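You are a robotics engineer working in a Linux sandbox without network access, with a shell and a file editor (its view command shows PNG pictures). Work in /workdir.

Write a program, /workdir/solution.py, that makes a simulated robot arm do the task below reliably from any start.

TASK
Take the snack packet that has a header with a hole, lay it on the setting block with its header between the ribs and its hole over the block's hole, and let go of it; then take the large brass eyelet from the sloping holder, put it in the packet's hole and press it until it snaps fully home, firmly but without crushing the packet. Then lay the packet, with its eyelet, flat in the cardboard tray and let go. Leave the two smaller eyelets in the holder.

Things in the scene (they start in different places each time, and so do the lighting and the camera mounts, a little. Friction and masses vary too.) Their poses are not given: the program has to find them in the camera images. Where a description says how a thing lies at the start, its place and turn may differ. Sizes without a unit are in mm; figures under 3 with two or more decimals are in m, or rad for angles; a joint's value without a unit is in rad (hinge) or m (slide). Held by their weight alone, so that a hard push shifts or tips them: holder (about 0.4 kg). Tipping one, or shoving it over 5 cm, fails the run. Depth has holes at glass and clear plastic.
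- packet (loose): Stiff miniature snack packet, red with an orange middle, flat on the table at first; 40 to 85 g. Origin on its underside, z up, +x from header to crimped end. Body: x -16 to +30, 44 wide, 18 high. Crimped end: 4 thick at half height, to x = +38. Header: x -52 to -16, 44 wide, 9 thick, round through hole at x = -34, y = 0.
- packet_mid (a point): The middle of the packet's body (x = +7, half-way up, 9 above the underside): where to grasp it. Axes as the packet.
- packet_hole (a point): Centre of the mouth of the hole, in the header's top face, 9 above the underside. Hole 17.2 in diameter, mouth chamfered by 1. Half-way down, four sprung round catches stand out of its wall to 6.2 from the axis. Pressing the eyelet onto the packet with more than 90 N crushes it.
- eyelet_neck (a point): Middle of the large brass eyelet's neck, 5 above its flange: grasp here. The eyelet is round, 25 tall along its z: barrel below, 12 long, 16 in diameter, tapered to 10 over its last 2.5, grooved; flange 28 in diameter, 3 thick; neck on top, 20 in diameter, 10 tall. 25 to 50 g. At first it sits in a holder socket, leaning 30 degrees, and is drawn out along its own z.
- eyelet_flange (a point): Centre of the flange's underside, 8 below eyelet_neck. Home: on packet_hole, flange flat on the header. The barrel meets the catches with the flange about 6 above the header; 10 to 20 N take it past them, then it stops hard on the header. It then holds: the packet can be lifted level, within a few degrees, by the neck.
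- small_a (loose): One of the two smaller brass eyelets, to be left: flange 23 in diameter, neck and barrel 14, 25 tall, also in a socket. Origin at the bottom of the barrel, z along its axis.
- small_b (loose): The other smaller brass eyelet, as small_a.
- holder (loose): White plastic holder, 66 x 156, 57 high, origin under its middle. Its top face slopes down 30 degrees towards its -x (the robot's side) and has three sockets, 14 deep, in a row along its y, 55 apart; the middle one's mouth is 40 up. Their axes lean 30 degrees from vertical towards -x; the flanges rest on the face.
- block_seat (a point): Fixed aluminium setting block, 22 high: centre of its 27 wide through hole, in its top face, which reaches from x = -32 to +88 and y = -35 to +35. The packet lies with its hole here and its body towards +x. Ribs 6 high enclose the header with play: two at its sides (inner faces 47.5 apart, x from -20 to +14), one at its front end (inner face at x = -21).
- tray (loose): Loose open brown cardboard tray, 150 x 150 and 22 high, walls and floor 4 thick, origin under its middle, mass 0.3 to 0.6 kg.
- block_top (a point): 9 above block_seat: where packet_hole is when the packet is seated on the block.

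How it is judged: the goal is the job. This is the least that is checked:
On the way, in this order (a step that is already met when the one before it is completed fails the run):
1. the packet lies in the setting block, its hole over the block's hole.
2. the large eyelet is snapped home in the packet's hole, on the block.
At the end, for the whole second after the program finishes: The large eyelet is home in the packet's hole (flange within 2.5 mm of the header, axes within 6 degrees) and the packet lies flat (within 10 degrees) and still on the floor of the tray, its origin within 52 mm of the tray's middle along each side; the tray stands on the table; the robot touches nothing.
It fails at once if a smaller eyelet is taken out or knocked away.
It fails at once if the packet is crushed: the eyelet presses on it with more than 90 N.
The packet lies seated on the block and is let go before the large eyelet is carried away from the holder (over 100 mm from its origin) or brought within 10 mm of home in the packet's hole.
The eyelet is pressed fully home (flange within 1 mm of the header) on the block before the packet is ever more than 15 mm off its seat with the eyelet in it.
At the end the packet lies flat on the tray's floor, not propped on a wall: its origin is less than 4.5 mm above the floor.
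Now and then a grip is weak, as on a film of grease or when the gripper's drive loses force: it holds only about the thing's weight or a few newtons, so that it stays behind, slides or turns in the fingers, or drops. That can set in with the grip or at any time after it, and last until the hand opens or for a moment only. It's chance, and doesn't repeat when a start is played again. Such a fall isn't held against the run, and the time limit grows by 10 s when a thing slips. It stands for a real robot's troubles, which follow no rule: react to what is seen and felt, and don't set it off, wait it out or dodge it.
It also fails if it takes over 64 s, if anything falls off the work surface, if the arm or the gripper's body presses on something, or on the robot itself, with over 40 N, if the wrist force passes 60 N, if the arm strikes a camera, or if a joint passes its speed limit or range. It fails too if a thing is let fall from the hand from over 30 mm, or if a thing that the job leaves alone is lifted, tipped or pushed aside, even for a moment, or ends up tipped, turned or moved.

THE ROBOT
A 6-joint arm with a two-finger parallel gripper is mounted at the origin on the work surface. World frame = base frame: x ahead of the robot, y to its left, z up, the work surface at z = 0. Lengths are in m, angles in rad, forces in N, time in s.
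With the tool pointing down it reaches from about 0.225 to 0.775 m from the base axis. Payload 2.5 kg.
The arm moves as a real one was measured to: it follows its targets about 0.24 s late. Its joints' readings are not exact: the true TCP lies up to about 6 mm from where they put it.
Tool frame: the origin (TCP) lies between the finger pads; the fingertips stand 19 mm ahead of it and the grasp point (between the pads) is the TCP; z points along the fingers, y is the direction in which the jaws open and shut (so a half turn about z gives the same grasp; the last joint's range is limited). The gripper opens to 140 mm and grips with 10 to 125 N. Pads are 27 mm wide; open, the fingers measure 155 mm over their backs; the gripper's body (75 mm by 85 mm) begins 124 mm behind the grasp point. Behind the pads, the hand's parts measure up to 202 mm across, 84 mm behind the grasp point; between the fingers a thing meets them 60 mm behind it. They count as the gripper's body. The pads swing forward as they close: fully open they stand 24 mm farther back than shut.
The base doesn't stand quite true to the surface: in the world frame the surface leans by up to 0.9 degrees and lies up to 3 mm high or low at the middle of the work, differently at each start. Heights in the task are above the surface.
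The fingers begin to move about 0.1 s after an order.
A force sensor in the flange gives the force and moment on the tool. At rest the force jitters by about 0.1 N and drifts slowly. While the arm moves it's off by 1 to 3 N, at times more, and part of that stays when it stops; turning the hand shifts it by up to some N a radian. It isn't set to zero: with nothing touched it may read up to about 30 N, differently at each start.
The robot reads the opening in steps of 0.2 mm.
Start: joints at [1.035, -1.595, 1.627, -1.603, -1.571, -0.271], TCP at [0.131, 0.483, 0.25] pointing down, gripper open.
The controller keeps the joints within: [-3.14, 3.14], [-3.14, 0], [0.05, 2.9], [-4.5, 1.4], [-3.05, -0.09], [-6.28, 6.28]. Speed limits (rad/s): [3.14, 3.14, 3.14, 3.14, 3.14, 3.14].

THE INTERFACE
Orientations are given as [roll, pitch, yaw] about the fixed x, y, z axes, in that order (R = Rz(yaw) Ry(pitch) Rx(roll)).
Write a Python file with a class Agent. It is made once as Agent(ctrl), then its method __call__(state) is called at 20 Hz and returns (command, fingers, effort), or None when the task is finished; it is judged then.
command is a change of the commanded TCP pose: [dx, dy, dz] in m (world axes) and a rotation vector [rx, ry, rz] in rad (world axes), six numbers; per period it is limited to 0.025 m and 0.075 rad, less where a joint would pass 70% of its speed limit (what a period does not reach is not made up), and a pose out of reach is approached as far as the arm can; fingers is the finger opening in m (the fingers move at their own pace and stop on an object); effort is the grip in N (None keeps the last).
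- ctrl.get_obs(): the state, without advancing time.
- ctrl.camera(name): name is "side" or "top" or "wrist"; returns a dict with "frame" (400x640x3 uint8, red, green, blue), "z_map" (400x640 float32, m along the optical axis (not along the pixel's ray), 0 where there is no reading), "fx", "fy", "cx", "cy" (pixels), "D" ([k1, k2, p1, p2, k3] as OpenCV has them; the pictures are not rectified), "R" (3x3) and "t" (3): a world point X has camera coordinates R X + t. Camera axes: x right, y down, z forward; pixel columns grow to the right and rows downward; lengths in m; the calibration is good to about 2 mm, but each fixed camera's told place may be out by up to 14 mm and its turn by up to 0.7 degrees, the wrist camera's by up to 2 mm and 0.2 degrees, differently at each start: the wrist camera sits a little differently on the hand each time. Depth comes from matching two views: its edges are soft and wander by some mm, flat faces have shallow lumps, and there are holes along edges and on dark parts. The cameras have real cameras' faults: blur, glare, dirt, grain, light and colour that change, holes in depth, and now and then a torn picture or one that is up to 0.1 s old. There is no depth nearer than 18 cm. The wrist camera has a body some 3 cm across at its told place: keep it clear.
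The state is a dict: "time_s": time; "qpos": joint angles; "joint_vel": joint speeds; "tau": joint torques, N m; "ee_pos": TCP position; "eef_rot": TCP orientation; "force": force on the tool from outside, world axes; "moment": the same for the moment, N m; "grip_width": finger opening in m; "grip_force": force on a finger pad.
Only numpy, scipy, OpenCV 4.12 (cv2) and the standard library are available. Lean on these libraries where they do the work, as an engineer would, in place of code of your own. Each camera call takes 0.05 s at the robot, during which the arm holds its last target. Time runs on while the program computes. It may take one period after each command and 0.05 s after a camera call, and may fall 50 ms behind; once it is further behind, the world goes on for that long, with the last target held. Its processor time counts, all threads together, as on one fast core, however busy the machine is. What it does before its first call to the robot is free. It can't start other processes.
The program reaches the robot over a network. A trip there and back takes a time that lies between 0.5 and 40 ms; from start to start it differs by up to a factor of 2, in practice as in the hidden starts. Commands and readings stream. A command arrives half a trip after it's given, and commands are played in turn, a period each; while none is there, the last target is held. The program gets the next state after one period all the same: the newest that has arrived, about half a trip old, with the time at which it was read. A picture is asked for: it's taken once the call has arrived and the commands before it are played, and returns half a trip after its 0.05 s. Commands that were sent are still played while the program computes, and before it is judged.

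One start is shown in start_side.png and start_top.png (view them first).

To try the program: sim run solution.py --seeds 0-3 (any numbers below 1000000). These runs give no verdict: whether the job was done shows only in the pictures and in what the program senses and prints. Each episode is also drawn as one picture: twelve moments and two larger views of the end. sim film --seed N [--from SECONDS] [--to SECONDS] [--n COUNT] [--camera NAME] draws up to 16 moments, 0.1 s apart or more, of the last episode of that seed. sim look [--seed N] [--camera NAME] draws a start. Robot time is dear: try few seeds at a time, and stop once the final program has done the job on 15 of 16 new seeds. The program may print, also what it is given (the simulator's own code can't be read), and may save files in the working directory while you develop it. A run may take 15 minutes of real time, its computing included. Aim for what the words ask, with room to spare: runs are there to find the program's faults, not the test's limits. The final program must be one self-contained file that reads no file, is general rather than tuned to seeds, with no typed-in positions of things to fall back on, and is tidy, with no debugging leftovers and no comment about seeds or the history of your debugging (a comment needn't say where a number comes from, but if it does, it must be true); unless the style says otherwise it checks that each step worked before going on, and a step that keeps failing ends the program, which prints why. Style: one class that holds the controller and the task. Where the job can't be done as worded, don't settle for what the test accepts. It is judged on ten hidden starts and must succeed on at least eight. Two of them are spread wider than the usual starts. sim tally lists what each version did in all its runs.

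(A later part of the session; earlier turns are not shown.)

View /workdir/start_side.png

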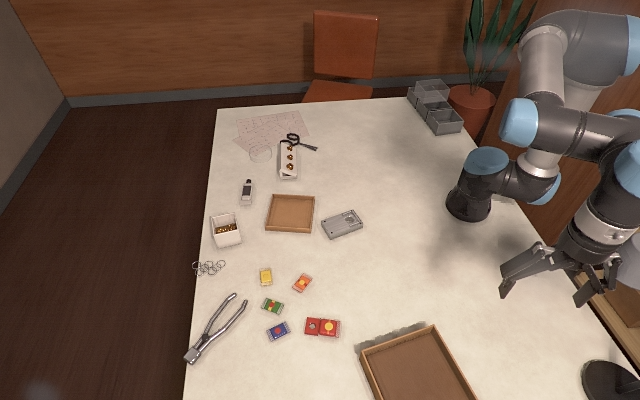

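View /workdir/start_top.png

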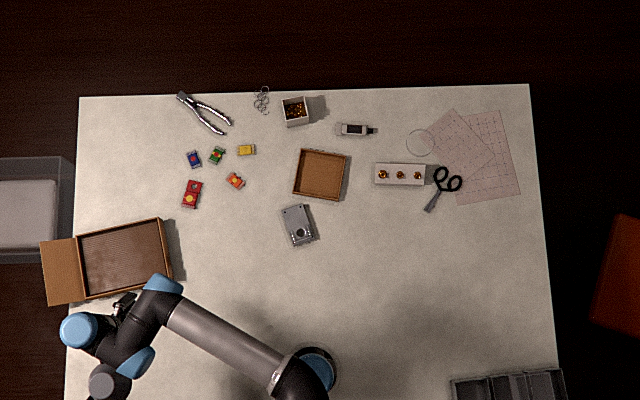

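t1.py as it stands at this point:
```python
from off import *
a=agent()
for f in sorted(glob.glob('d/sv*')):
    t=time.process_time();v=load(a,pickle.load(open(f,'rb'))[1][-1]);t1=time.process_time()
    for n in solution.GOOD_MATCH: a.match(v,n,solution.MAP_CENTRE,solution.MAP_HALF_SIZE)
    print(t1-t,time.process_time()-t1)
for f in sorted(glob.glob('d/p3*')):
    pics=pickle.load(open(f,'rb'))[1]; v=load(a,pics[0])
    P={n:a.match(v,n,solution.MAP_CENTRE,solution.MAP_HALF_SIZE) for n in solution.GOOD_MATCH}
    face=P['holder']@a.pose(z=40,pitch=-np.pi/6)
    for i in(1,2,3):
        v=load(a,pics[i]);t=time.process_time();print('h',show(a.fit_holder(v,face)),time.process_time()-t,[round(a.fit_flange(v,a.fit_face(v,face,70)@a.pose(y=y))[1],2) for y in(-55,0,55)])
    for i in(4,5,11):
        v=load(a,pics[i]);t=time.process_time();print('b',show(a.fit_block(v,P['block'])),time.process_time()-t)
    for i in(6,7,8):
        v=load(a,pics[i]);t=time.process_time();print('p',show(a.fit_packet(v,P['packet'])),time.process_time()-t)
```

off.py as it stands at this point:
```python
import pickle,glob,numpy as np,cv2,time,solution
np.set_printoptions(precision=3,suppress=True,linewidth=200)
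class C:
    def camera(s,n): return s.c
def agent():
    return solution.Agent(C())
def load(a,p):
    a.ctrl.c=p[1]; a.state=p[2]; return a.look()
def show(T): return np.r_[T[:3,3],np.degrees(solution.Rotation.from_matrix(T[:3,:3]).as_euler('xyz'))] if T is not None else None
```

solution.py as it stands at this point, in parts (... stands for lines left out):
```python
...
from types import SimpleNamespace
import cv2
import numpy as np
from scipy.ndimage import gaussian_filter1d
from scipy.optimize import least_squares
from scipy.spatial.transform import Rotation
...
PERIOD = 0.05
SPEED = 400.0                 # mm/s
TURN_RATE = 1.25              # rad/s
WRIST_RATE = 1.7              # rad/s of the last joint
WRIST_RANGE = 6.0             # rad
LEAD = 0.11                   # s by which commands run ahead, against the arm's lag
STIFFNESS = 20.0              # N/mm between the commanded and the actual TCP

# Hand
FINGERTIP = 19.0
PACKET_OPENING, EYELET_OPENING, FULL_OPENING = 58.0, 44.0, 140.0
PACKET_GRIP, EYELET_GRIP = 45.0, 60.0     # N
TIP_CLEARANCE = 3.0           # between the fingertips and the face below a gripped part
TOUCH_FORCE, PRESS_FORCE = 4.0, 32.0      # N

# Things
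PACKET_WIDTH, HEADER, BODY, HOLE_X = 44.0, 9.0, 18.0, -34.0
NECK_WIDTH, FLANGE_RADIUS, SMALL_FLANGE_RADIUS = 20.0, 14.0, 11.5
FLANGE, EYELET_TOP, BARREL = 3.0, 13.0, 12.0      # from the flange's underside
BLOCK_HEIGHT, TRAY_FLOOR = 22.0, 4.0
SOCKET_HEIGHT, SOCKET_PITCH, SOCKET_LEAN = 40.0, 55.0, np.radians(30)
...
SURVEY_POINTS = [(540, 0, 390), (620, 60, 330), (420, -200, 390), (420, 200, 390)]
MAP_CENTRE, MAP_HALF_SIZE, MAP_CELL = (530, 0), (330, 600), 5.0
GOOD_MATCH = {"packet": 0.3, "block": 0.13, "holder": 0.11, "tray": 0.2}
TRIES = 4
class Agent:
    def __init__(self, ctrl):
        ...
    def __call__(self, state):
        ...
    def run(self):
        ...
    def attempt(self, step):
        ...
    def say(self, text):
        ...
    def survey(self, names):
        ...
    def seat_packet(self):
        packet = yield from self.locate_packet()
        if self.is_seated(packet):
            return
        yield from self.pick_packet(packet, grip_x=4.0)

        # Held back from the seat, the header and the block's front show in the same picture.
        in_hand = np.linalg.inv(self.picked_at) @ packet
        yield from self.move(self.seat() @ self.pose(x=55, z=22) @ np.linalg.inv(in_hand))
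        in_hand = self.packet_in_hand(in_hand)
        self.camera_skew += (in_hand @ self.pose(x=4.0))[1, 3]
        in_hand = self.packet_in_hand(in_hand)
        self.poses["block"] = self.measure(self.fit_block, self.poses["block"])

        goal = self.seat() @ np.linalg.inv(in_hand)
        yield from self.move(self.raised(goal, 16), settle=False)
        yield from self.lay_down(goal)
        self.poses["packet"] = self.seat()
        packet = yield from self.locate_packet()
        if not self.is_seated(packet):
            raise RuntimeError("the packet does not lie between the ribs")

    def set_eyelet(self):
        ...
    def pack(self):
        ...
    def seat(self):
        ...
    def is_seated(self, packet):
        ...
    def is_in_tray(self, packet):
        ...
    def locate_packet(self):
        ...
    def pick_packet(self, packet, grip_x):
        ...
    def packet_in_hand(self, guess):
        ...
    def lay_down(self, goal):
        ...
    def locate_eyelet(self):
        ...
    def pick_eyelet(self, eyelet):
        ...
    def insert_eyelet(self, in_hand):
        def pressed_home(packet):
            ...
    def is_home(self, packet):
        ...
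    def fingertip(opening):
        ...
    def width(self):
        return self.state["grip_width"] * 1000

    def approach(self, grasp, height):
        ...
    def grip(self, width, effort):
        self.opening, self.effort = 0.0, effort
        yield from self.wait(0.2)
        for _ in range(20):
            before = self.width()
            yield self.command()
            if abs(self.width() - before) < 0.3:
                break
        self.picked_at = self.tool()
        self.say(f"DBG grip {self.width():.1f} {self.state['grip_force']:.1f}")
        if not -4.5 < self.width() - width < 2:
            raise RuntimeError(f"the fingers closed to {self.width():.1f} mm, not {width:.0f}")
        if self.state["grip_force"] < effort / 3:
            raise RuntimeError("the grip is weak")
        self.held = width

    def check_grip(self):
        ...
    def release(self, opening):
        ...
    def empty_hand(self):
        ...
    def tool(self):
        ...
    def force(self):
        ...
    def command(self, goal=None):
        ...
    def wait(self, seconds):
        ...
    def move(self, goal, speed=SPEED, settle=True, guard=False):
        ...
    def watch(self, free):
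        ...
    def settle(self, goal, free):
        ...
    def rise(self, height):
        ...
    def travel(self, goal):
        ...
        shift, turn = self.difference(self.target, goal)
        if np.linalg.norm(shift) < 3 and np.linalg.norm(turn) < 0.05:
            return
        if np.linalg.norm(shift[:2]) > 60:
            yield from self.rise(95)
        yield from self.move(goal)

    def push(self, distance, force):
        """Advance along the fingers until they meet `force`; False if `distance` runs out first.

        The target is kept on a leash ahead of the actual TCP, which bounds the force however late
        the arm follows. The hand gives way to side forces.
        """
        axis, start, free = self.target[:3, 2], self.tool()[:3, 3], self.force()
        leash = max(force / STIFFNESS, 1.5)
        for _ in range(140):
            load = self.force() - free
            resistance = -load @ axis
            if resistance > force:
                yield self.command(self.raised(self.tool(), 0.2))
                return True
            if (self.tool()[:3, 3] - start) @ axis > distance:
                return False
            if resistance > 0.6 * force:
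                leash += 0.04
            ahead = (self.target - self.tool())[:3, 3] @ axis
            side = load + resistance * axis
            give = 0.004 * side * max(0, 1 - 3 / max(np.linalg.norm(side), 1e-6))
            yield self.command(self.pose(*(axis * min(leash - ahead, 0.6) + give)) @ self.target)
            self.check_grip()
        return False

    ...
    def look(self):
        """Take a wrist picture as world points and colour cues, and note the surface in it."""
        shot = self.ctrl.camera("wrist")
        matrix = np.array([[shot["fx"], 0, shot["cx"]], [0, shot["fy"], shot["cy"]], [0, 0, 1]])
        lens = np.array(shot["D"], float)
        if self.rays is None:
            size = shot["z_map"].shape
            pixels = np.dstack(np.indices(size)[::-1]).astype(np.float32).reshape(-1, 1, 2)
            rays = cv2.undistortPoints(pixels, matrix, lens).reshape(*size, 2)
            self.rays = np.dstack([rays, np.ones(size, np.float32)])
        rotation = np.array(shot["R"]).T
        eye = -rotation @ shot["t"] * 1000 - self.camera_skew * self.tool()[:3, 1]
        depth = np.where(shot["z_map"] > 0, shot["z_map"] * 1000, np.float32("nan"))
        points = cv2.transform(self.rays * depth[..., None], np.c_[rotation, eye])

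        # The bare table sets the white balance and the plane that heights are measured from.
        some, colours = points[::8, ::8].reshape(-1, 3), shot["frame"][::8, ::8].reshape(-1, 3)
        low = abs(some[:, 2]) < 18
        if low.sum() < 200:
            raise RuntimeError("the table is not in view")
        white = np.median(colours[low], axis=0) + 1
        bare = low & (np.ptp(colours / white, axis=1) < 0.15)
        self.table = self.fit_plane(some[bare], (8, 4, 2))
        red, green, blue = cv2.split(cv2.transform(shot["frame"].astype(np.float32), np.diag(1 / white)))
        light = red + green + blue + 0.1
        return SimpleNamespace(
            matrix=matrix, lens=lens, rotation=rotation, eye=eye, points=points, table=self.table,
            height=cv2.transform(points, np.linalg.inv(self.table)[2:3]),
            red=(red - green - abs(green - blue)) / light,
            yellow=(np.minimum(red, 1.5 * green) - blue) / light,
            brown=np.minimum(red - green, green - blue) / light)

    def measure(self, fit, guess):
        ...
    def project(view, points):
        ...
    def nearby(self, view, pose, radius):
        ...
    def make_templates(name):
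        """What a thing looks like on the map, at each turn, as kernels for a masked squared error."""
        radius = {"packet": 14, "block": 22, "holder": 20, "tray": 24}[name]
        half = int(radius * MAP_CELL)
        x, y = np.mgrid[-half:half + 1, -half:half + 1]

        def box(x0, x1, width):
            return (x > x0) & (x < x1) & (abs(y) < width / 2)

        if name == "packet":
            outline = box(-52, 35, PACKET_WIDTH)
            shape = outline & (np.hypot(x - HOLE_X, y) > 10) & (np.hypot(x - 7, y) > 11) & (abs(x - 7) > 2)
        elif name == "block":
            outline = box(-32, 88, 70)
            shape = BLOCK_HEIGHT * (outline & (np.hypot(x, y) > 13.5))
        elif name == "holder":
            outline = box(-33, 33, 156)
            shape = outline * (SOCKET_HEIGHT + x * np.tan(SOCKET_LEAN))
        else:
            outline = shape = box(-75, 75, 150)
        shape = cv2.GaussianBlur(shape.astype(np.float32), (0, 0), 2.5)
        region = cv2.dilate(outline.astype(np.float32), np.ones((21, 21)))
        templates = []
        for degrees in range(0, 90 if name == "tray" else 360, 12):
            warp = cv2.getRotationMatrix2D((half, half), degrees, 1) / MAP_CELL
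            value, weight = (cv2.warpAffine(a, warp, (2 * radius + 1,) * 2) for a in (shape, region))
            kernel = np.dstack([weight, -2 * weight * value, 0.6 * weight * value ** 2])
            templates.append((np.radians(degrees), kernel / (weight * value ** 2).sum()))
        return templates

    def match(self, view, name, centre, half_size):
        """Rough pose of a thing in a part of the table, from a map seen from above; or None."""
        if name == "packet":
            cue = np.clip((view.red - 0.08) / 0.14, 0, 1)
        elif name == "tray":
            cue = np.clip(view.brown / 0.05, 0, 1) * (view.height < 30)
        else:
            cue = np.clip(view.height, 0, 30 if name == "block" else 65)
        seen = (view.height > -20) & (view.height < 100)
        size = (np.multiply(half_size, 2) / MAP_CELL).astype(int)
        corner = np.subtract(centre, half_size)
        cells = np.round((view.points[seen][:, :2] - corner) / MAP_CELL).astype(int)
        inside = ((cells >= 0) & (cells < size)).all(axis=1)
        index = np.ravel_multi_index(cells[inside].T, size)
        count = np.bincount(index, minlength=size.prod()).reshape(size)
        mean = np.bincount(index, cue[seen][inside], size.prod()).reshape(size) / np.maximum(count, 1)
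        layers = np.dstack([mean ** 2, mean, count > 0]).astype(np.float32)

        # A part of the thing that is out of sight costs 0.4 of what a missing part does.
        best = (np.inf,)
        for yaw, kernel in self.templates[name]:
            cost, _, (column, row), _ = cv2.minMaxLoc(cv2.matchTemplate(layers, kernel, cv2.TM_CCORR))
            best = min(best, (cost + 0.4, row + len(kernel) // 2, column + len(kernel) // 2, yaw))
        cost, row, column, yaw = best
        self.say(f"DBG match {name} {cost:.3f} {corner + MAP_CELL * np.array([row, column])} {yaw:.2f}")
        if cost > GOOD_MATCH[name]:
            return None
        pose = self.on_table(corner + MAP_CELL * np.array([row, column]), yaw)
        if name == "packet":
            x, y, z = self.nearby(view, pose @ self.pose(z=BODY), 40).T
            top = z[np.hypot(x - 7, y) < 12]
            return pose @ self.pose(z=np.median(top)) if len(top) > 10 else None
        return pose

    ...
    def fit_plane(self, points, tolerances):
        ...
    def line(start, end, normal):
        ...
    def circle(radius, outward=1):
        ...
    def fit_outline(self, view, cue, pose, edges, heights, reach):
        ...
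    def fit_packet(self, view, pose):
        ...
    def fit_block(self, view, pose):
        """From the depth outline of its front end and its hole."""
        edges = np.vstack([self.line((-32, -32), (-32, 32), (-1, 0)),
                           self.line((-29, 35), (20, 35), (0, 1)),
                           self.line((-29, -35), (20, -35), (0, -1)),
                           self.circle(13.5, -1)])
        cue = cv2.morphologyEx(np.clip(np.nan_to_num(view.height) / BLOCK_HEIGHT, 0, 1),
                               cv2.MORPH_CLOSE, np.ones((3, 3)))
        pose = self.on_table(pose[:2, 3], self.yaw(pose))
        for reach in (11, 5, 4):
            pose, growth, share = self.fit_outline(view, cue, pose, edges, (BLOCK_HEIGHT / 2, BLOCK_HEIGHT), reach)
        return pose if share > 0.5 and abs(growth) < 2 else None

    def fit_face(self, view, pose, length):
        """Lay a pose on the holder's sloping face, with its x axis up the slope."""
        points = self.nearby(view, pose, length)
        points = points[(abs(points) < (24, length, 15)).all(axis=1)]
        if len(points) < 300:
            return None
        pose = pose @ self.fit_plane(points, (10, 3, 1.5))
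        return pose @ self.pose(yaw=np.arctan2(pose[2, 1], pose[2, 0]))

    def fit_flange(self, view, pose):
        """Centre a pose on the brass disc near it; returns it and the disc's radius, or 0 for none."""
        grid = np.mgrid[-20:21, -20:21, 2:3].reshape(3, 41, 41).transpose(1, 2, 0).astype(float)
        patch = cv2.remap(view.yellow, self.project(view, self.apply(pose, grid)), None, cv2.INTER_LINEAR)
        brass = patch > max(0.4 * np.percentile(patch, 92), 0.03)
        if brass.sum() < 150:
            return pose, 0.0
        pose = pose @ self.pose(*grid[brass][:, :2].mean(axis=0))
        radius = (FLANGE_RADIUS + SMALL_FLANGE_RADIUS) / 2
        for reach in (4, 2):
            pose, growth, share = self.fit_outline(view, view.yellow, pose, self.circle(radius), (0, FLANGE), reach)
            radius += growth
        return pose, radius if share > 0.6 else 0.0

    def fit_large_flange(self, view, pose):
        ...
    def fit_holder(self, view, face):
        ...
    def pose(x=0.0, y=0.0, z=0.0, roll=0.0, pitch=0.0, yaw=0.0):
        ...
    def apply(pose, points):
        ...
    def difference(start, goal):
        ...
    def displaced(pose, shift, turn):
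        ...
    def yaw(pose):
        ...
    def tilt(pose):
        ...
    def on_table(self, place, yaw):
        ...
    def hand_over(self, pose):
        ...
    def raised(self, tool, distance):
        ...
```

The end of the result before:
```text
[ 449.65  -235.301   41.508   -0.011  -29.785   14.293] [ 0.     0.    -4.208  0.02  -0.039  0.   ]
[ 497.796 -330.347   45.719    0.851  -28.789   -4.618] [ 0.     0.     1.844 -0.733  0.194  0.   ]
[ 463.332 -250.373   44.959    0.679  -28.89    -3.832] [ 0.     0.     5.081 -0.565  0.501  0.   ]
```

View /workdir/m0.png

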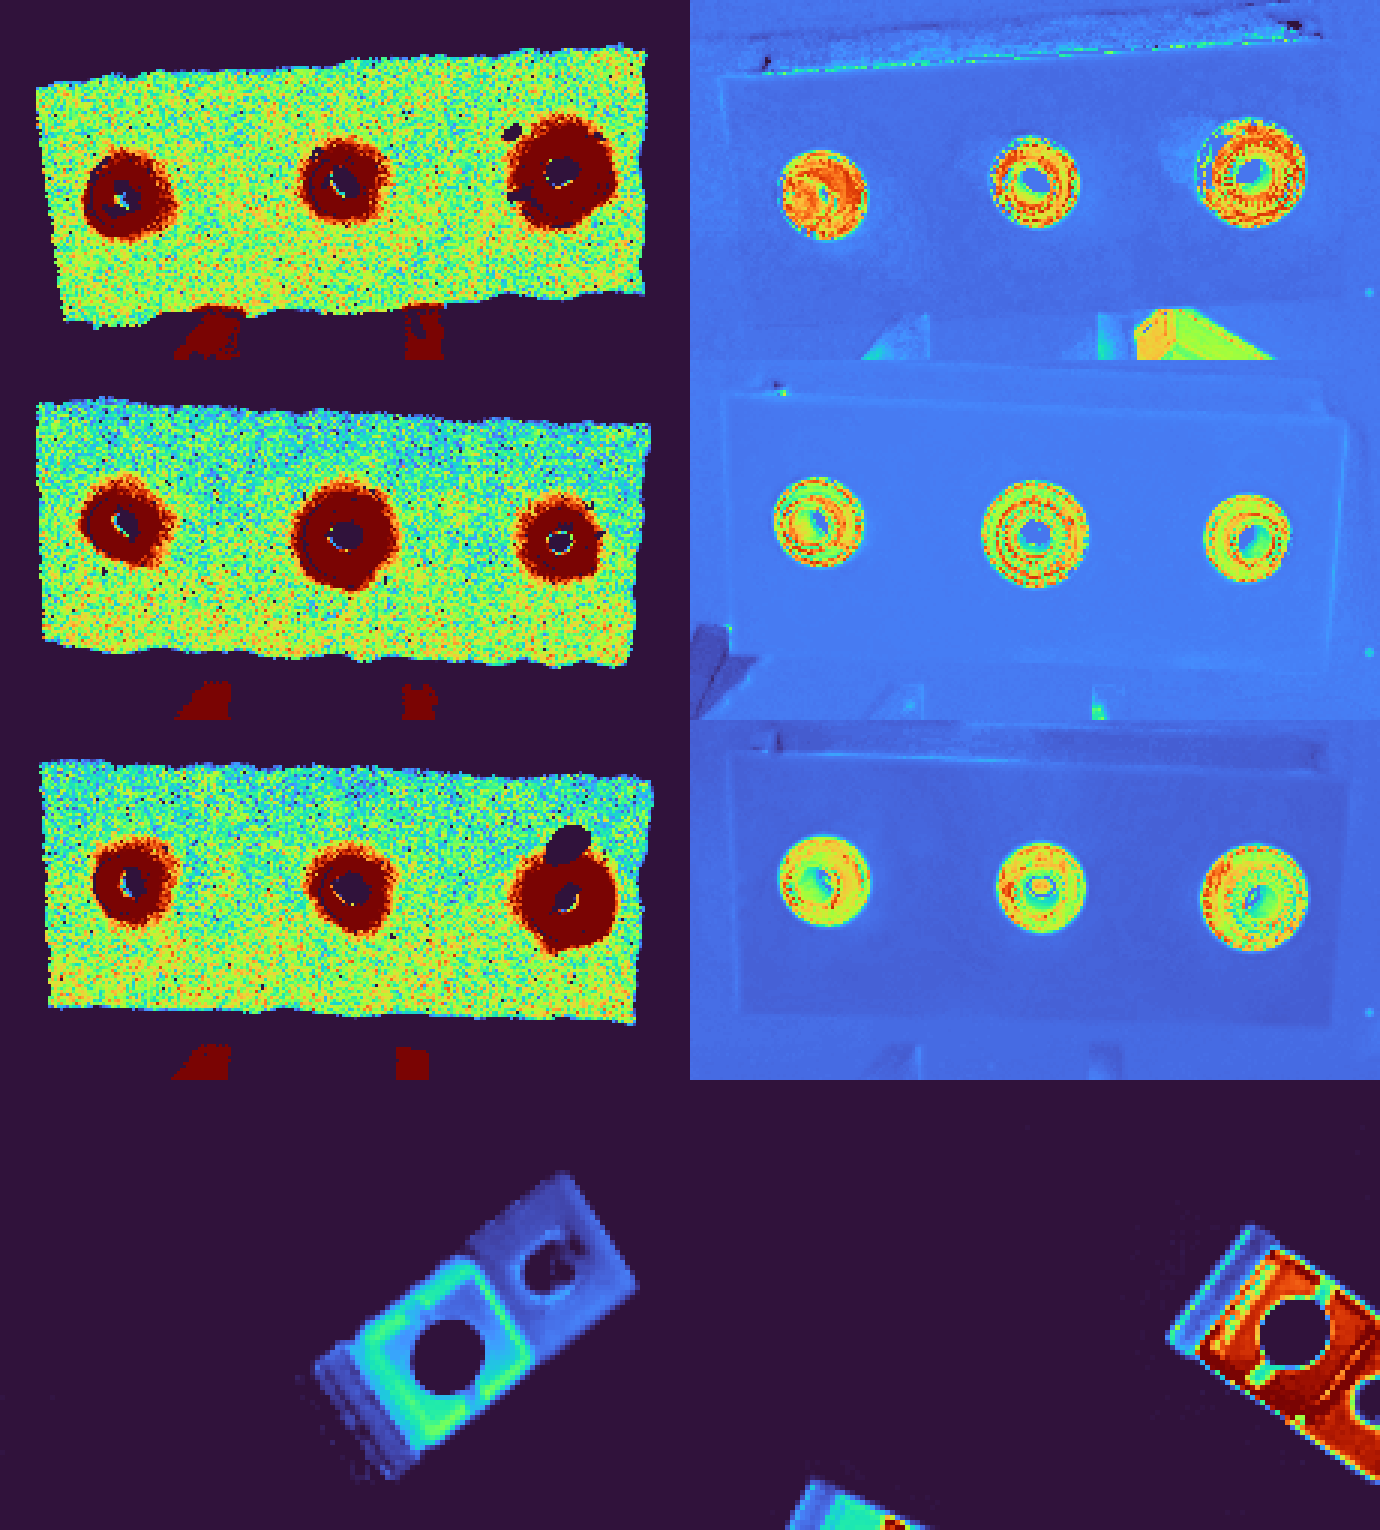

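```bash
cd /workdir; python3 - <<'E'
s=open('solution.py').read()
def R(a,b):
    global s
    assert s.count(a)==1,(a,s.count(a)); s=s.replace(a,b)
R("""        points = points[(abs(points) < (24, length, 15)).all(axis=1)]
""","""        x, y, z = abs(points).T
        between = abs(y % SOCKET_PITCH - SOCKET_PITCH / 2) < 8
        points = points[(x < 25) & (y < length) & (z < 15) & (between | (x > 19))]
""")
R("(10, 3, 1.5))","(10, 3, 2, 2))")
R("(view.red - 0.08) / 0.14","(view.red - 0.02) / 0.06")
R(" & (abs(x - 7) > 2)","")
R("box(-52, 35, PACKET_WIDTH)","box(-52, 38, PACKET_WIDTH)")
R("light = red + green + blue + 0.1","light = red + green + blue + 0.06")
R("""        radius = (FLANGE_RADIUS + SMALL""","""        cue = cv2.morphologyEx(np.minimum(view.yellow, 0.8 * np.median(patch[brass])),
                               cv2.MORPH_CLOSE, np.ones((3, 3)))
        radius = (FLANGE_RADIUS + SMALL""")
R("self.fit_outline(view, view.yellow, pose","self.fit_outline(view, cue, pose")
open('solution.py','w').write(s)
E
python3 t1.py | grep -v "^[bp] \|match [bht]"
```

```text
  3.3 s  DBG match packet 0.154 [450. 370.] 1.68
0.04207027699999988 0.3758090230000002
  3.3 s  DBG match packet 0.153 [495. 175.] 4.61
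0.010943464999999986 0.3712998730000001
  3.3 s  DBG match packet 0.131 [520. 265.] 0.00
0.006449222999999948 0.3712502339999999
  3.4 s  DBG match packet 0.157 [485. 240.] 6.07
0.006967241999999985 0.39078669200000027
  3.4 s  DBG match packet 0.174 [390. 320.] 5.45
0.006566883000000079 0.3935559999999998
  3.3 s  DBG match packet 0.142 [550. 355.] 4.19
0.006308152999999983 0.3714720930000004
  3.3 s  DBG match packet 0.131 [540. 165.] 4.82
0.006004061999999699 0.374438853
  3.4 s  DBG match packet 0.134 [440. 295.] 6.07
0.006558091999999682 0.382730188
  3.3 s  DBG match packet 0.153 [495. 175.] 4.61
h [ 431.989 -178.043   35.609   -0.     -29.963   14.216] 0.023102869999999776 [np.float64(11.26), np.float64(11.36), np.float64(13.7)]
h [ 432.024 -177.856   35.694    0.     -29.991   14.277] 0.021078457999999856 [np.float64(11.27), np.float64(11.41), np.float64(13.56)]
h [ 431.803 -177.77    35.583   -0.     -29.954   14.263] 0.024493319999999486 [np.float64(11.18), np.float64(11.24), np.float64(13.74)]
  3.3 s  DBG match packet 0.143 [550. 355.] 4.19
h [ 487.17  -326.024   43.726    0.     -29.255   -4.235] 0.025003408999999976 [np.float64(11.19), np.float64(13.63), np.float64(11.14)]
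h [ 487.145 -326.058   43.734    0.     -29.103   -4.276] 0.02413342899999993 [np.float64(11.19), np.float64(13.55), np.float64(11.13)]
h [ 487.064 -325.779   43.536   -0.     -29.402   -4.17 ] 0.023381268999999705 [np.float64(11.16), np.float64(13.6), np.float64(11.27)]
  3.3 s  DBG match packet 0.131 [540. 165.] 4.82
h [ 456.71  -189.798   42.32     0.     -28.823   -3.598] 0.02583012000000018 [np.float64(11.24), np.float64(11.34), np.float64(13.66)]
h [ 456.622 -189.805   42.353    0.     -28.698   -3.39 ] 0.024115169999999964 [np.float64(11.24), np.float64(11.36), np.float64(13.66)]
h [ 456.648 -189.318   42.07     0.     -29.052   -3.742] 0.026216889999999715 [np.float64(11.24), np.float64(11.33), np.float64(13.63)]
```

```bash
cd /workdir; cat > dev.py <<'E'
import sys; sys.path.insert(0,'/workdir')
import pickle, time, importlib, numpy as np
import solution
class Rec:
    def __init__(s,c,a): s.c=c; s.a=a; s.pics=[]
    def camera(s,n):
        r=s.c.camera(n); s.pics.append((n,r,dict(s.a.state),s.a.camera_skew,dict(s.a.poses),sys._getframe(2).f_code.co_name+'/'+sys._getframe(3).f_code.co_name)); return r
    def get_obs(s): return s.c.get_obs()
class Agent(solution.Agent):
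    def __init__(s,ctrl):
        super().__init__(Rec(ctrl,s)); s.log=[]; s.fn=f'd/r_{time.time_ns()%10**13//1000}.pk'; print(s.fn); s.f=open(s.fn,'wb'); s.n=0
    def __call__(s,st):
        r=super().__call__(st); s.log.append((dict(st),s.target.copy(),s.opening,s.held))
        if r is None or len(s.log)>=20 :
            pickle.dump((s.log,s.ctrl.pics),s.f); s.f.flush(); s.log=[]; s.ctrl.pics=[]
        return r
E
cat >> off.py <<'E'
def rd(fn):
    L,P=[],[]
    with open(fn,'rb') as f:
        while 1:
            try: l,p=pickle.load(f)
            except EOFError: return L,P
            L+=l;P+=p
def bright(c): return np.clip(c['frame'][...,::-1]*(170/np.percentile(c['frame'],80)),0,255).astype('u1')
def sheet(P,out='m0.png',cols=5,crop=(40,300,140,460),k=1):
    T=[]
    for i,p in P:
        g=cv2.resize(bright(p[1])[crop[0]:crop[1],crop[2]:crop[3]],None,fx=k,fy=k); cv2.putText(g,f"{i} {p[2]['time_s']:.1f} {p[5]}",(3,12),0,.4,(255,0,0)); T.append(g)
    T+=[T[0]*0]*(-len(T)%cols); cv2.imwrite(out,np.vstack([np.hstack(T[i:i+cols]) for i in range(0,len(T),cols)]))
E
sim run dev.py --seeds 0-1
```

```text
seed 0: ran (27.99 s, 0.44 s of it while the program computed)
  peaks (forces smoothed over 0.04 s; joint_speed as a share of its limit): {'wrist_N': 9.08, 'joint_speed': 0.58}
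  printed:
    d/r_1991377575.pk
      2.4 s  DBG match packet 0.135 [470. 300.] 5.86
      2.4 s  DBG match block 0.063 [ 420. -105.] 6.07
      2.4 s  DBG match holder 0.131 [ 505. -275.] 5.86
      2.4 s  DBG match tray 0.053 [570. 140.] 0.42
      3.6 s  DBG match holder 0.100 [ 510. -270.] 5.86
      5.3 s  DBG seat [-102.02  418.88  -19.19] yaw -0.221 tilt 0.009
      6.7 s  DBG grip 41.6 46.2
      8.8 s  DBG in hand [ 0.4   1.   -0.03] [0.004 0.    0.002]
      8.8 s  DBG in hand [-0.17 -0.84  0.06] [ 0.     0.001 -0.001]
     11.1 s  DBG touch True [-0.31 -0.08 -0.38]
     12.1 s  DBG seat [-33.45   0.16   0.07] yaw 0.006 tilt 0.010
     14.6 s  DBG eyelet [-14.83  51.72   5.11] [-0.93 -0.71  0.  ]
     16.0 s  DBG grip 14.4 58.9
     16.0 s  set_eyelet: the fingers closed to 14.4 mm, not 20
     18.0 s  DBG eyelet [-14.48  51.98   5.04] [-0.92 -0.71  0.  ]
     19.4 s  DBG grip 14.4 58.9
     19.4 s  set_eyelet: the fingers closed to 14.4 mm, not 20
     21.4 s  DBG eyelet [-14.01  52.29   4.66] [-0.91 -0.63  0.  ]
     22.8 s  DBG grip 14.4 58.9
     22.8 s  set_eyelet: the fingers closed to 14.4 mm, not 20
     24.7 s  DBG eyelet [-13.64  52.5    4.46] [-0.92 -0.68  0.  ]
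     26.1 s  DBG grip 14.4 58.9
     26.1 s  set_eyelet: the fingers closed to 14.4 mm, not 20
     26.7 s  giving up: set_eyelet failed 4 times
seed 1: ran (31.59 s, 0.44 s of it while the program computed)
  peaks (forces smoothed over 0.04 s; joint_speed as a share of its limit): {'wrist_N': 9.29, 'joint_speed': 0.58}
  printed:
    d/r_1991251830.pk
      2.4 s  DBG match packet 0.181 [535. 260.] 4.82
      2.4 s  DBG match block 0.071 [550. 110.] 0.42
      2.4 s  DBG match holder 0.111 [ 570. -300.] 0.00
      2.4 s  DBG match tray 0.075 [ 645. -100.] 0.63
      3.6 s  DBG match holder 0.126 [ 570. -295.] 0.21
      5.3 s  DBG match holder 0.098 [ 565. -300.] 0.21
      7.4 s  DBG seat [ 23.77 176.61 -18.47] yaw -1.769 tilt 0.002
      8.9 s  DBG grip 41.6 46.3
     11.4 s  DBG in hand [ 0.6  -0.48  0.  ] [0.005 0.001 0.   ]
     11.4 s  DBG in hand [-0.01  0.73  0.01] [-0.002  0.    -0.001]
     13.7 s  DBG touch True [-0.32 -0.15 -0.39]
     14.7 s  DBG seat [-34.04  -0.12   0.29] yaw -0.014 tilt 0.003
     17.8 s  DBG eyelet [-11.12 -49.2    6.18] [ 0.55 -0.42  0.  ]
     19.2 s  DBG grip 14.6 59.1
     19.2 s  set_eyelet: the fingers closed to 14.6 mm, not 20
     21.3 s  DBG eyelet [-10.68 -49.14   5.92] [ 0.62 -0.28  0.  ]
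     22.7 s  DBG grip 14.6 59.1
     22.7 s  set_eyelet: the fingers closed to 14.6 mm, not 20
     24.8 s  DBG eyelet [-10.31 -49.27   5.69] [ 0.71 -0.35  0.  ]
     26.2 s  DBG grip 14.6 59.1
     26.2 s  set_eyelet: the fingers closed to 14.6 mm, not 20
     28.3 s  DBG eyelet [ -9.98 -49.25   5.5 ] [ 0.76 -0.12  0.  ]
     29.7 s  DBG grip 14.6 59.1
     29.7 s  set_eyelet: the fingers closed to 14.6 mm, not 20
     30.3 s  giving up: set_eyelet failed 4 times
seed 0 drawn, picture: /workdir/pics/film_14_0.png
seed 1 drawn, picture: /workdir/pics/film_14_1.png
2 run
```

```bash
cd /workdir; cat > t3.py <<'E'
from off import *
import sys
L,P=rd(sys.argv[1]); a,b=map(float,sys.argv[2:4])
sheet([(i,p) for i,p in enumerate(P) if a<=p[2]['time_s']<=b][:20])
if len(sys.argv)>4:
  for st,T,o,h in L:
    if float(sys.argv[4])<=st['time_s']<=float(sys.argv[5]): print(f"{st['time_s']:.2f}",st['ee_pos']*1e3,T[:3,3]-st['ee_pos']*1e3,st['force'].round(1),o,round(st['grip_width']*1e3,1),round(st['grip_force'],1))
E
python3 t3.py d/r_1991377575.pk 0 18.5 15.5 16.6
```

View /workdir/m0.png

View /workdir/pics/film_14_0.png

```text
15.52 [ 503.767 -210.633   71.259] [ 2.883 -1.109 -5.739] [ -9.   -3.9 -13.2] 44.0 44.0 0.0
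15.57 [ 504.886 -211.076   68.926] [ 1.547 -0.578 -2.994] [ -7.1  -3.6 -13.6] 44.0 44.0 0.0
15.62 [ 505.649 -211.359   67.291] [ 0.785 -0.295 -1.36 ] [ -6.4  -3.2 -12.7] 44.0 44.0 0.0
15.67 [ 506.081 -211.517   66.414] [ 0.353 -0.136 -0.483] [ -7.   -2.7 -14.2] 44.0 44.0 0.0
15.72 [ 506.299 -211.6     66.054] [ 0.134 -0.053 -0.123] [ -6.9  -2.2 -13.1] 0.0 44.0 0.0
15.77 [ 506.392 -211.633   65.903] [ 0.041 -0.021  0.029] [ -7.2  -2.6 -13.1] 0.0 44.0 0.0
15.82 [ 506.437 -211.649   65.869] [-0.004 -0.004  0.062] [ -7.6  -2.5 -13.1] 0.0 44.0 0.0
15.87 [ 506.452 -211.661   65.87 ] [-0.019  0.007  0.062] [ -7.7  -2.1 -13.3] 0.0 38.0 0.0
15.92 [ 506.458 -211.653   65.882] [-0.025 -0.001  0.049] [ -7.8  -2.4 -13.4] 0.0 25.8 0.0
15.97 [ 506.558 -211.709   66.05 ] [-0.125  0.055 -0.119] [-8.3 -1.4 -7.7] 0.0 14.6 56.4
16.02 [ 506.6   -211.735   66.151] [-0.167  0.081 -0.22 ] [ -7.8  -2.  -11.3] 28.448 14.4 58.9
16.07 [ 506.593 -211.737   66.155] [-0.16   0.083 -0.224] [ -7.4  -2.4 -11.8] 28.448 14.4 58.9
16.12 [ 506.588 -211.732   66.152] [-0.154  0.078 -0.221] [ -7.5  -2.2 -11.8] 28.448 14.4 58.9
16.17 [ 506.526 -211.709   66.07 ] [-0.093  0.055 -0.138] [ -7.5  -2.5 -13.4] 28.448 20.5 0.0
16.22 [ 506.448 -211.665   65.957] [-1.591  0.648  2.967] [ -7.7  -2.6 -13.1] 28.448 28.0 0.0
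16.27 [ 506.438 -211.661   65.941] [-5.618  2.273 10.643] [ -7.6  -3.  -12.9] 28.448 28.4 0.0
16.32 [ 506.381 -211.653   65.957] [-10.002   4.059  19.058] [ -7.9  -2.5 -13.3] 28.448 28.4 0.0
16.37 [ 506.058 -211.536   66.407] [-12.168   4.946  23.33 ] [ -7.9  -3.4 -13.7] 28.448 28.4 0.0
16.42 [ 505.106 -211.124   68.005] [-10.862   4.392  21.061] [ -7.9  -3.7 -14.8] 28.448 28.4 0.0
16.47 [ 503.446 -210.471   71.155] [-7.259  2.955 14.223] [ -7.6  -3.5 -14.1] 28.448 28.4 0.0
16.52 [ 501.449 -209.698   75.267] [-4.178  1.744  8.053] [ -8.4  -3.1 -13.3] 28.448 28.4 0.0
16.57 [ 499.672 -209.031   79.111] [-2.416 -1.366  5.792] [ -8.3  -2.5 -13.2] 44.0 28.4 0.0
```

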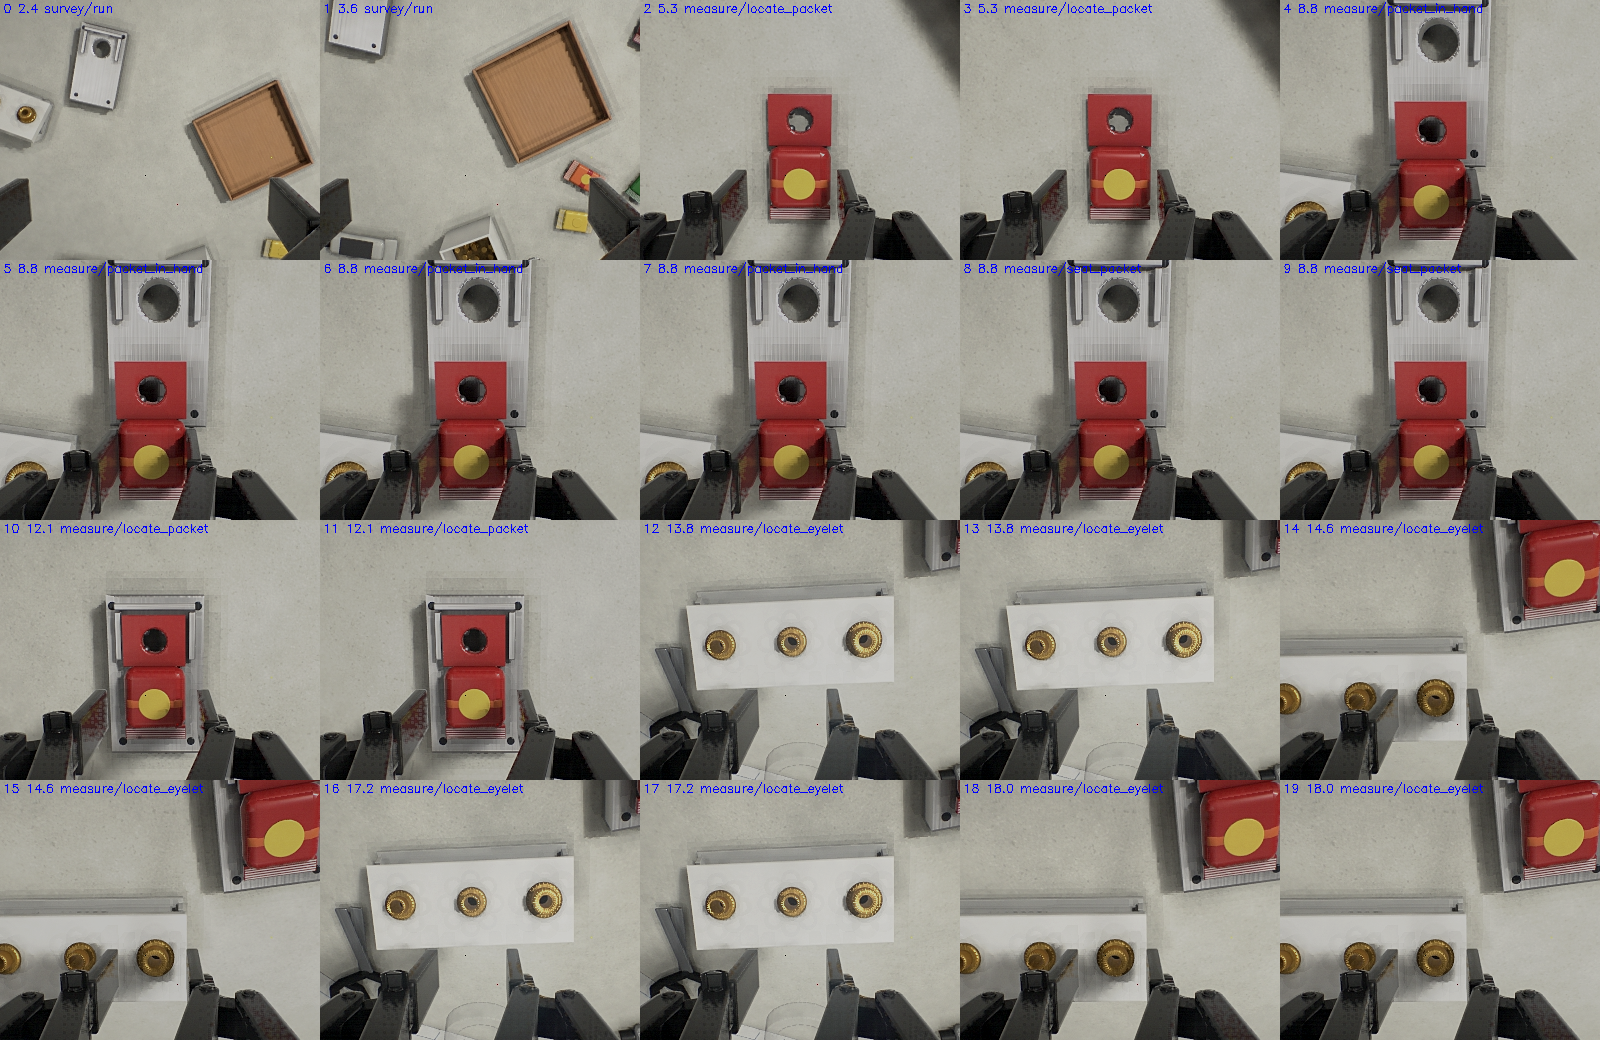

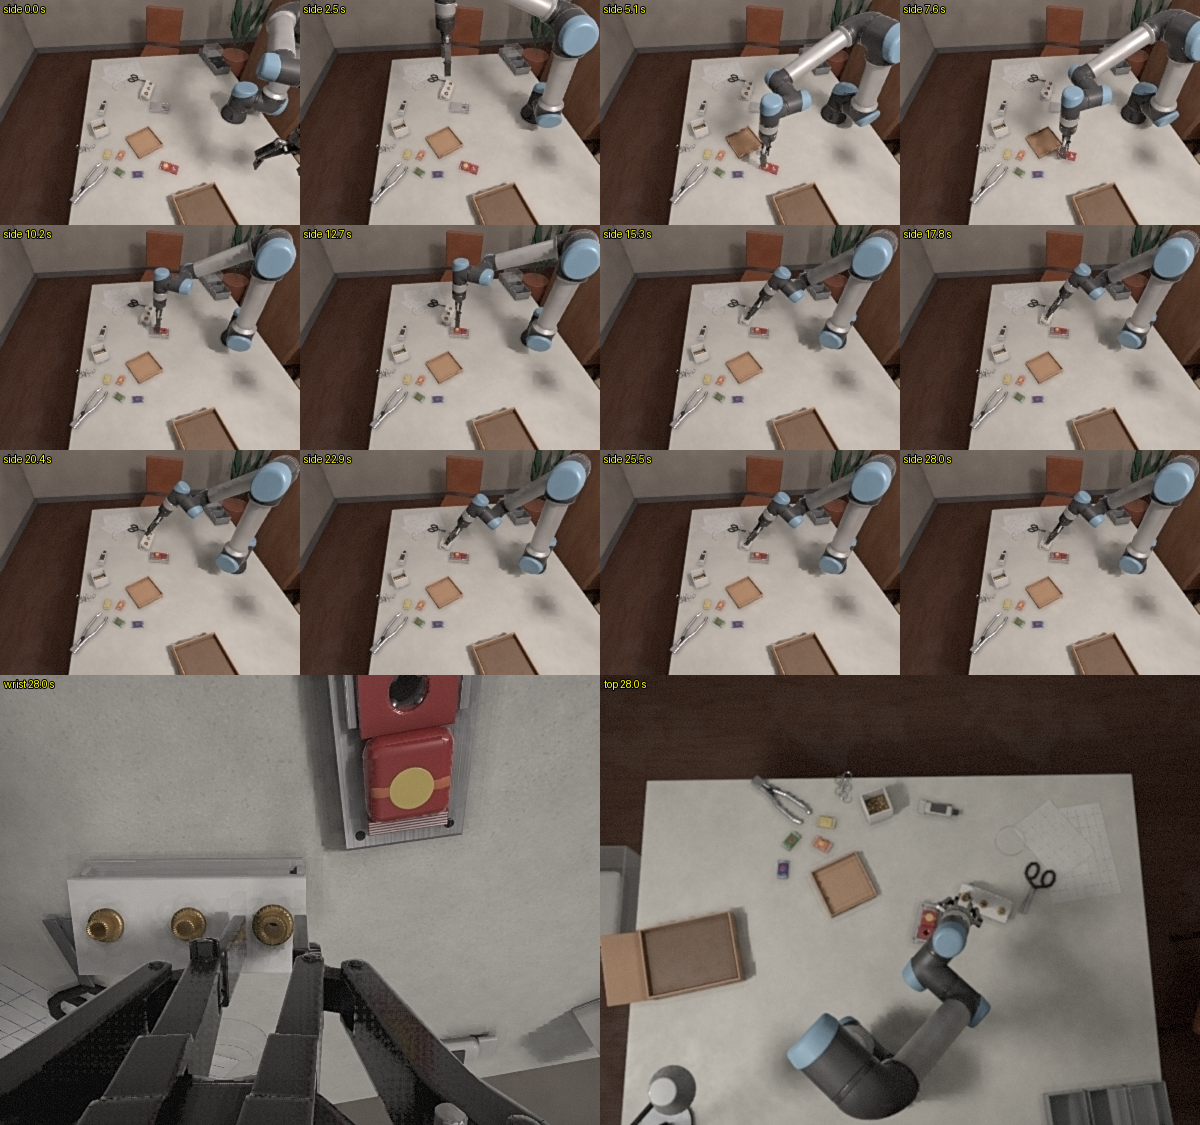

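```bash
cd /workdir; cat > t4.py <<'E'
from off import *
a=agent(); a.say=lambda t:0; solution.GOOD_MATCH['holder']=.3
def cm(x,lo,hi): return cv2.applyColorMap(np.clip((np.nan_to_num(x,nan=lo)-lo)/(hi-lo)*255,0,255).astype('u1'),cv2.COLORMAP_TURBO)
out=[]
for f in ['d/r_1991377575.pk','d/r_1991251830.pk']:
    L,P=rd(f); v=load(a,P[0]); H=a.match(v,'holder',solution.MAP_CENTRE,solution.MAP_HALF_SIZE); K=a.match(v,'packet',solution.MAP_CENTRE,solution.MAP_HALF_SIZE)
    r=[]
    for p,T,cue in ((P[0],H,0),([p for p in P if 'eyelet' in p[5]][0],H,0),(P[0],K,1)):
        v=load(a,p); q=a.apply(np.linalg.inv(T),v.points.reshape(-1,3)); k=(abs(q[:,:2])<100).all(1)
        im=np.zeros((400,400,3),'u1'); c=cm((v.red.ravel()[k]*300 if cue else q[k,2])[:,None],-5,65)[:,0]
        for (x,y,z),cc in zip(q[k],c): cv2.circle(im,(int(200+2*y),int(200+2*x)),1,cc.tolist(),-1)
        cv2.rectangle(im,*(((200-44,200-104),(244,276)) if cue else ((200-156,200-66),(356,266))),(255,255,255)); r.append(im)
    out.append(np.hstack(r))
cv2.imwrite('m0.png',np.vstack(out))
E
python3 t4.py
```

View /workdir/m0.png

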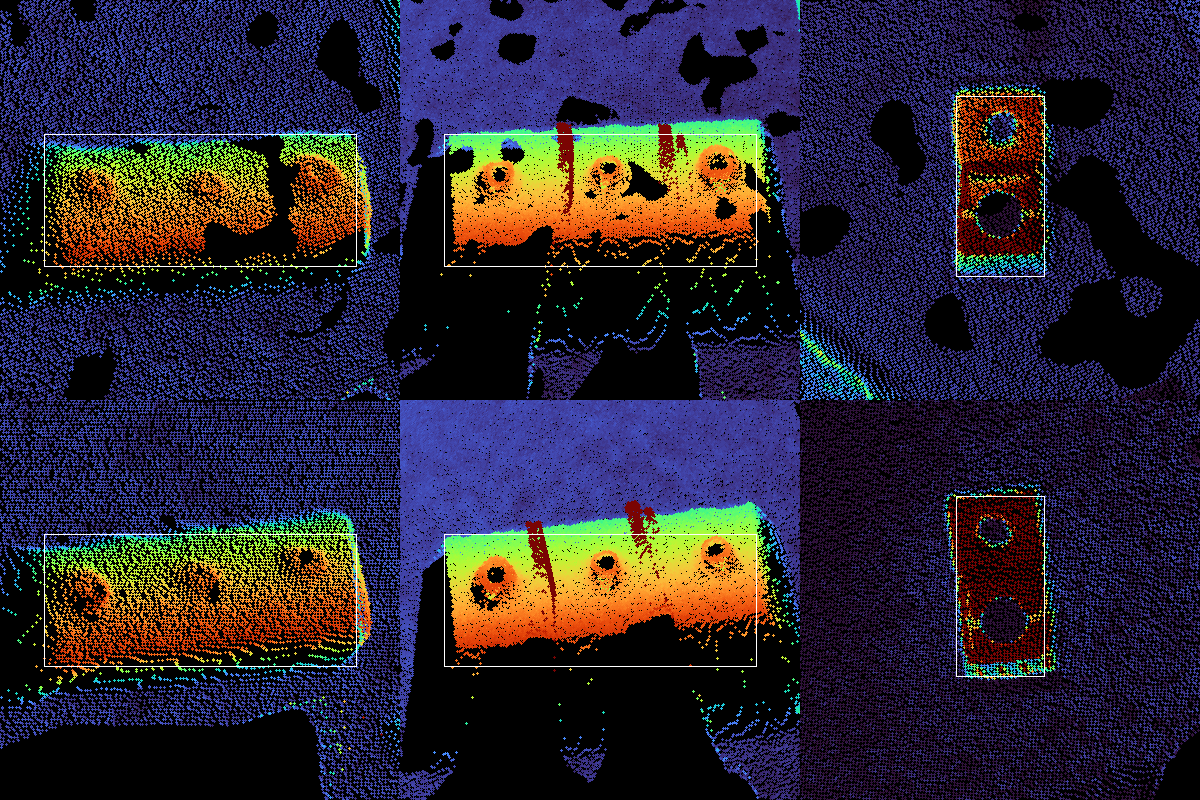

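```bash
cd /workdir; cat > ed.py <<'E'
class Ed:
    def __enter__(s): s.s=open('/workdir/solution.py').read(); return s.R
    def R(s,a,b):
        assert s.s.count(a)==1,(a,s.s.count(a)); s.s=s.s.replace(a,b)
    def __exit__(s,t,*a):
        if t is None: open('/workdir/solution.py','w').write(s.s)
E
python3 - <<'E'
from ed import *
with Ed() as R:
    R("box(-33, 33, 156)","box(-29, 29, 156)")
    R("box(-52, 38, PACKET_WIDTH)","box(-54, 39, PACKET_WIDTH + 4)")
    R("np.hypot(x - HOLE_X, y) > 10) & (np.hypot(x - 7, y) > 11)","np.hypot(x - HOLE_X, y) > 8) & (np.hypot(x - 7, y) > 10)")
    R("45.0, 60.0     # N","45.0, 40.0     # N\nFINGER_GIVE = 0.07            # mm/N by which the opening reads less than a gripped part's width")
    R("if not -4.5 < self.width() - width < 2:","if abs(self.width() - width) > 3:")
    R('''        return self.state["grip_width"] * 1000''','''        return self.state["grip_width"] * 1000 + FINGER_GIVE * self.state["grip_force"]''')
    R("x=55, z=22","x=45, z=22")
    R("def push(self","def push(self")
E
cat > t5.py <<'E'
from off import *
import re
a=agent(); out=[]; a.say=out.append
for n in solution.GOOD_MATCH: solution.GOOD_MATCH[n]=1
S=[pickle.load(open(f,'rb'))[1][-1] for f in sorted(glob.glob('d/sv*'))]+[rd(f)[1][0] for f in sorted(glob.glob('d/r_*'))]
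for p in S:
    row=[]
    for n in solution.GOOD_MATCH:
        v=load(a,p); T=a.match(v,n,solution.MAP_CENTRE,solution.MAP_HALF_SIZE); c=out[-1].split()[3]
        q=a.apply(np.linalg.inv(T),v.points); k=(abs(q[...,0]-{'block':28,'packet':-7}.get(n,0))<{'tray':85,'block':70}.get(n,55))&(abs(q[...,1])<{'tray':85,'holder':110}.get(n,45))
        v.height[k]=0;v.red[k]=0;v.brown[k]=0; a.match(v,n,solution.MAP_CENTRE,solution.MAP_HALF_SIZE); row.append(f"{n} {c} ({out[-1].split()[3]})")
    print(*row)
E
python3 t5.py; sim run dev.py --seeds 0-1
```

```text
packet 0.115 (0.399) block 0.075 (0.386) holder 0.113 (0.164) tray 0.281 (0.400)
packet 0.076 (0.375) block 0.043 (0.396) holder 0.101 (0.138) tray 0.082 (0.399)
packet 0.089 (0.331) block 0.040 (0.385) holder 0.111 (0.152) tray 0.032 (0.398)
packet 0.084 (0.317) block 0.033 (0.382) holder 0.118 (0.138) tray 0.047 (0.395)
packet 0.212 (0.342) block 0.048 (0.390) holder 0.152 (0.163) tray 0.063 (0.400)
packet 0.079 (0.310) block 0.073 (0.396) holder 0.133 (0.180) tray 0.045 (0.400)
packet 0.065 (0.397) block 0.079 (0.394) holder 0.134 (0.153) tray 0.066 (0.400)
packet 0.067 (0.300) block 0.040 (0.383) holder 0.108 (0.162) tray 0.111 (0.398)
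packet 0.111 (0.382) block 0.071 (0.295) holder 0.155 (0.166) tray 0.075 (0.400)
packet 0.080 (0.400) block 0.063 (0.399) holder 0.154 (0.177) tray 0.053 (0.400)
seed 0: ran (8.42 s, 0.51 s of it while the program computed)
  peaks (forces smoothed over 0.04 s; joint_speed as a share of its limit): {'wrist_N': 2.43, 'joint_speed': 0.58}
  printed:
    d/r_2114154683.pk
      2.4 s  DBG match packet 0.080 [470. 300.] 5.86
      2.4 s  DBG match block 0.063 [ 420. -105.] 6.07
      2.4 s  DBG match holder 0.154 [380. 470.] 4.82
      2.4 s  DBG match tray 0.053 [570. 140.] 0.42
      3.6 s  DBG match holder 0.167 [ 510. -270.] 5.86
      5.3 s  DBG match holder 0.177 [ 505. -270.] 5.86
      7.0 s  DBG match holder 0.232 [ 515. -260.] 6.07
      7.0 s  giving up: cannot find the holder
seed 1: ran (8.47 s, 0.51 s of it while the program computed)
  peaks (forces smoothed over 0.04 s; joint_speed as a share of its limit): {'wrist_N': 2.43, 'joint_speed': 0.58}
  printed:
    d/r_2114134661.pk
      2.4 s  DBG match packet 0.111 [535. 260.] 4.82
      2.4 s  DBG match block 0.071 [550. 110.] 0.42
      2.4 s  DBG match holder 0.155 [380. 470.] 5.03
      2.4 s  DBG match tray 0.075 [ 645. -100.] 0.63
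      3.6 s  DBG match holder 0.159 [ 570. -290.] 0.21
      5.3 s  DBG match holder 0.155 [ 570. -300.] 0.21
      7.0 s  DBG match holder 0.295 [420. 475.] 1.88
      7.0 s  giving up: cannot find the holder
seed 0 drawn, picture: /workdir/pics/film_16_0.png
seed 1 drawn, picture: /workdir/pics/film_16_1.png
2 run
```

```bash
cd /workdir; rm d/r_21141*; python3 - <<'E'
from ed import *
with Ed() as R:
    R("""        else:
            cue = np.clip(view.height, 0, 30 if name == "block" else 65)
        seen = (view.height > -20) & (view.height < 100)
""","""        else:
            cue = np.clip(view.height, 0, 30 if name == "block" else 65)
        if name == "holder":
            # Depth smears across its tall edges, and the cardboard things are not to be taken for it.
            step = cv2.morphologyEx(np.nan_to_num(view.height), cv2.MORPH_GRADIENT, np.ones((3, 3)))
            seen &= (step < 9) & (view.brown < 0.04)
""")
    R("""        if name == "packet":
            cue =""","""        seen = (view.height > -20) & (view.height < 100)
        if name == "packet":
            cue =""")
E
python3 t5.py
```

```text
packet 0.115 (0.399) block 0.075 (0.386) holder 0.082 (0.390) tray 0.281 (0.400)
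packet 0.076 (0.375) block 0.043 (0.396) holder 0.110 (0.335) tray 0.082 (0.399)
packet 0.089 (0.331) block 0.040 (0.385) holder 0.093 (0.387) tray 0.032 (0.398)
packet 0.084 (0.317) block 0.033 (0.382) holder 0.069 (0.398) tray 0.047 (0.395)
packet 0.212 (0.342) block 0.048 (0.390) holder 0.158 (0.213) tray 0.063 (0.400)
packet 0.079 (0.310) block 0.073 (0.396) holder 0.106 (0.391) tray 0.045 (0.400)
packet 0.065 (0.397) block 0.079 (0.394) holder 0.082 (0.399) tray 0.066 (0.400)
packet 0.067 (0.300) block 0.040 (0.383) holder 0.100 (0.398) tray 0.111 (0.398)
packet 0.111 (0.382) block 0.071 (0.295) holder 0.141 (0.319) tray 0.075 (0.400)
packet 0.080 (0.400) block 0.063 (0.399) holder 0.138 (0.207) tray 0.053 (0.400)
```

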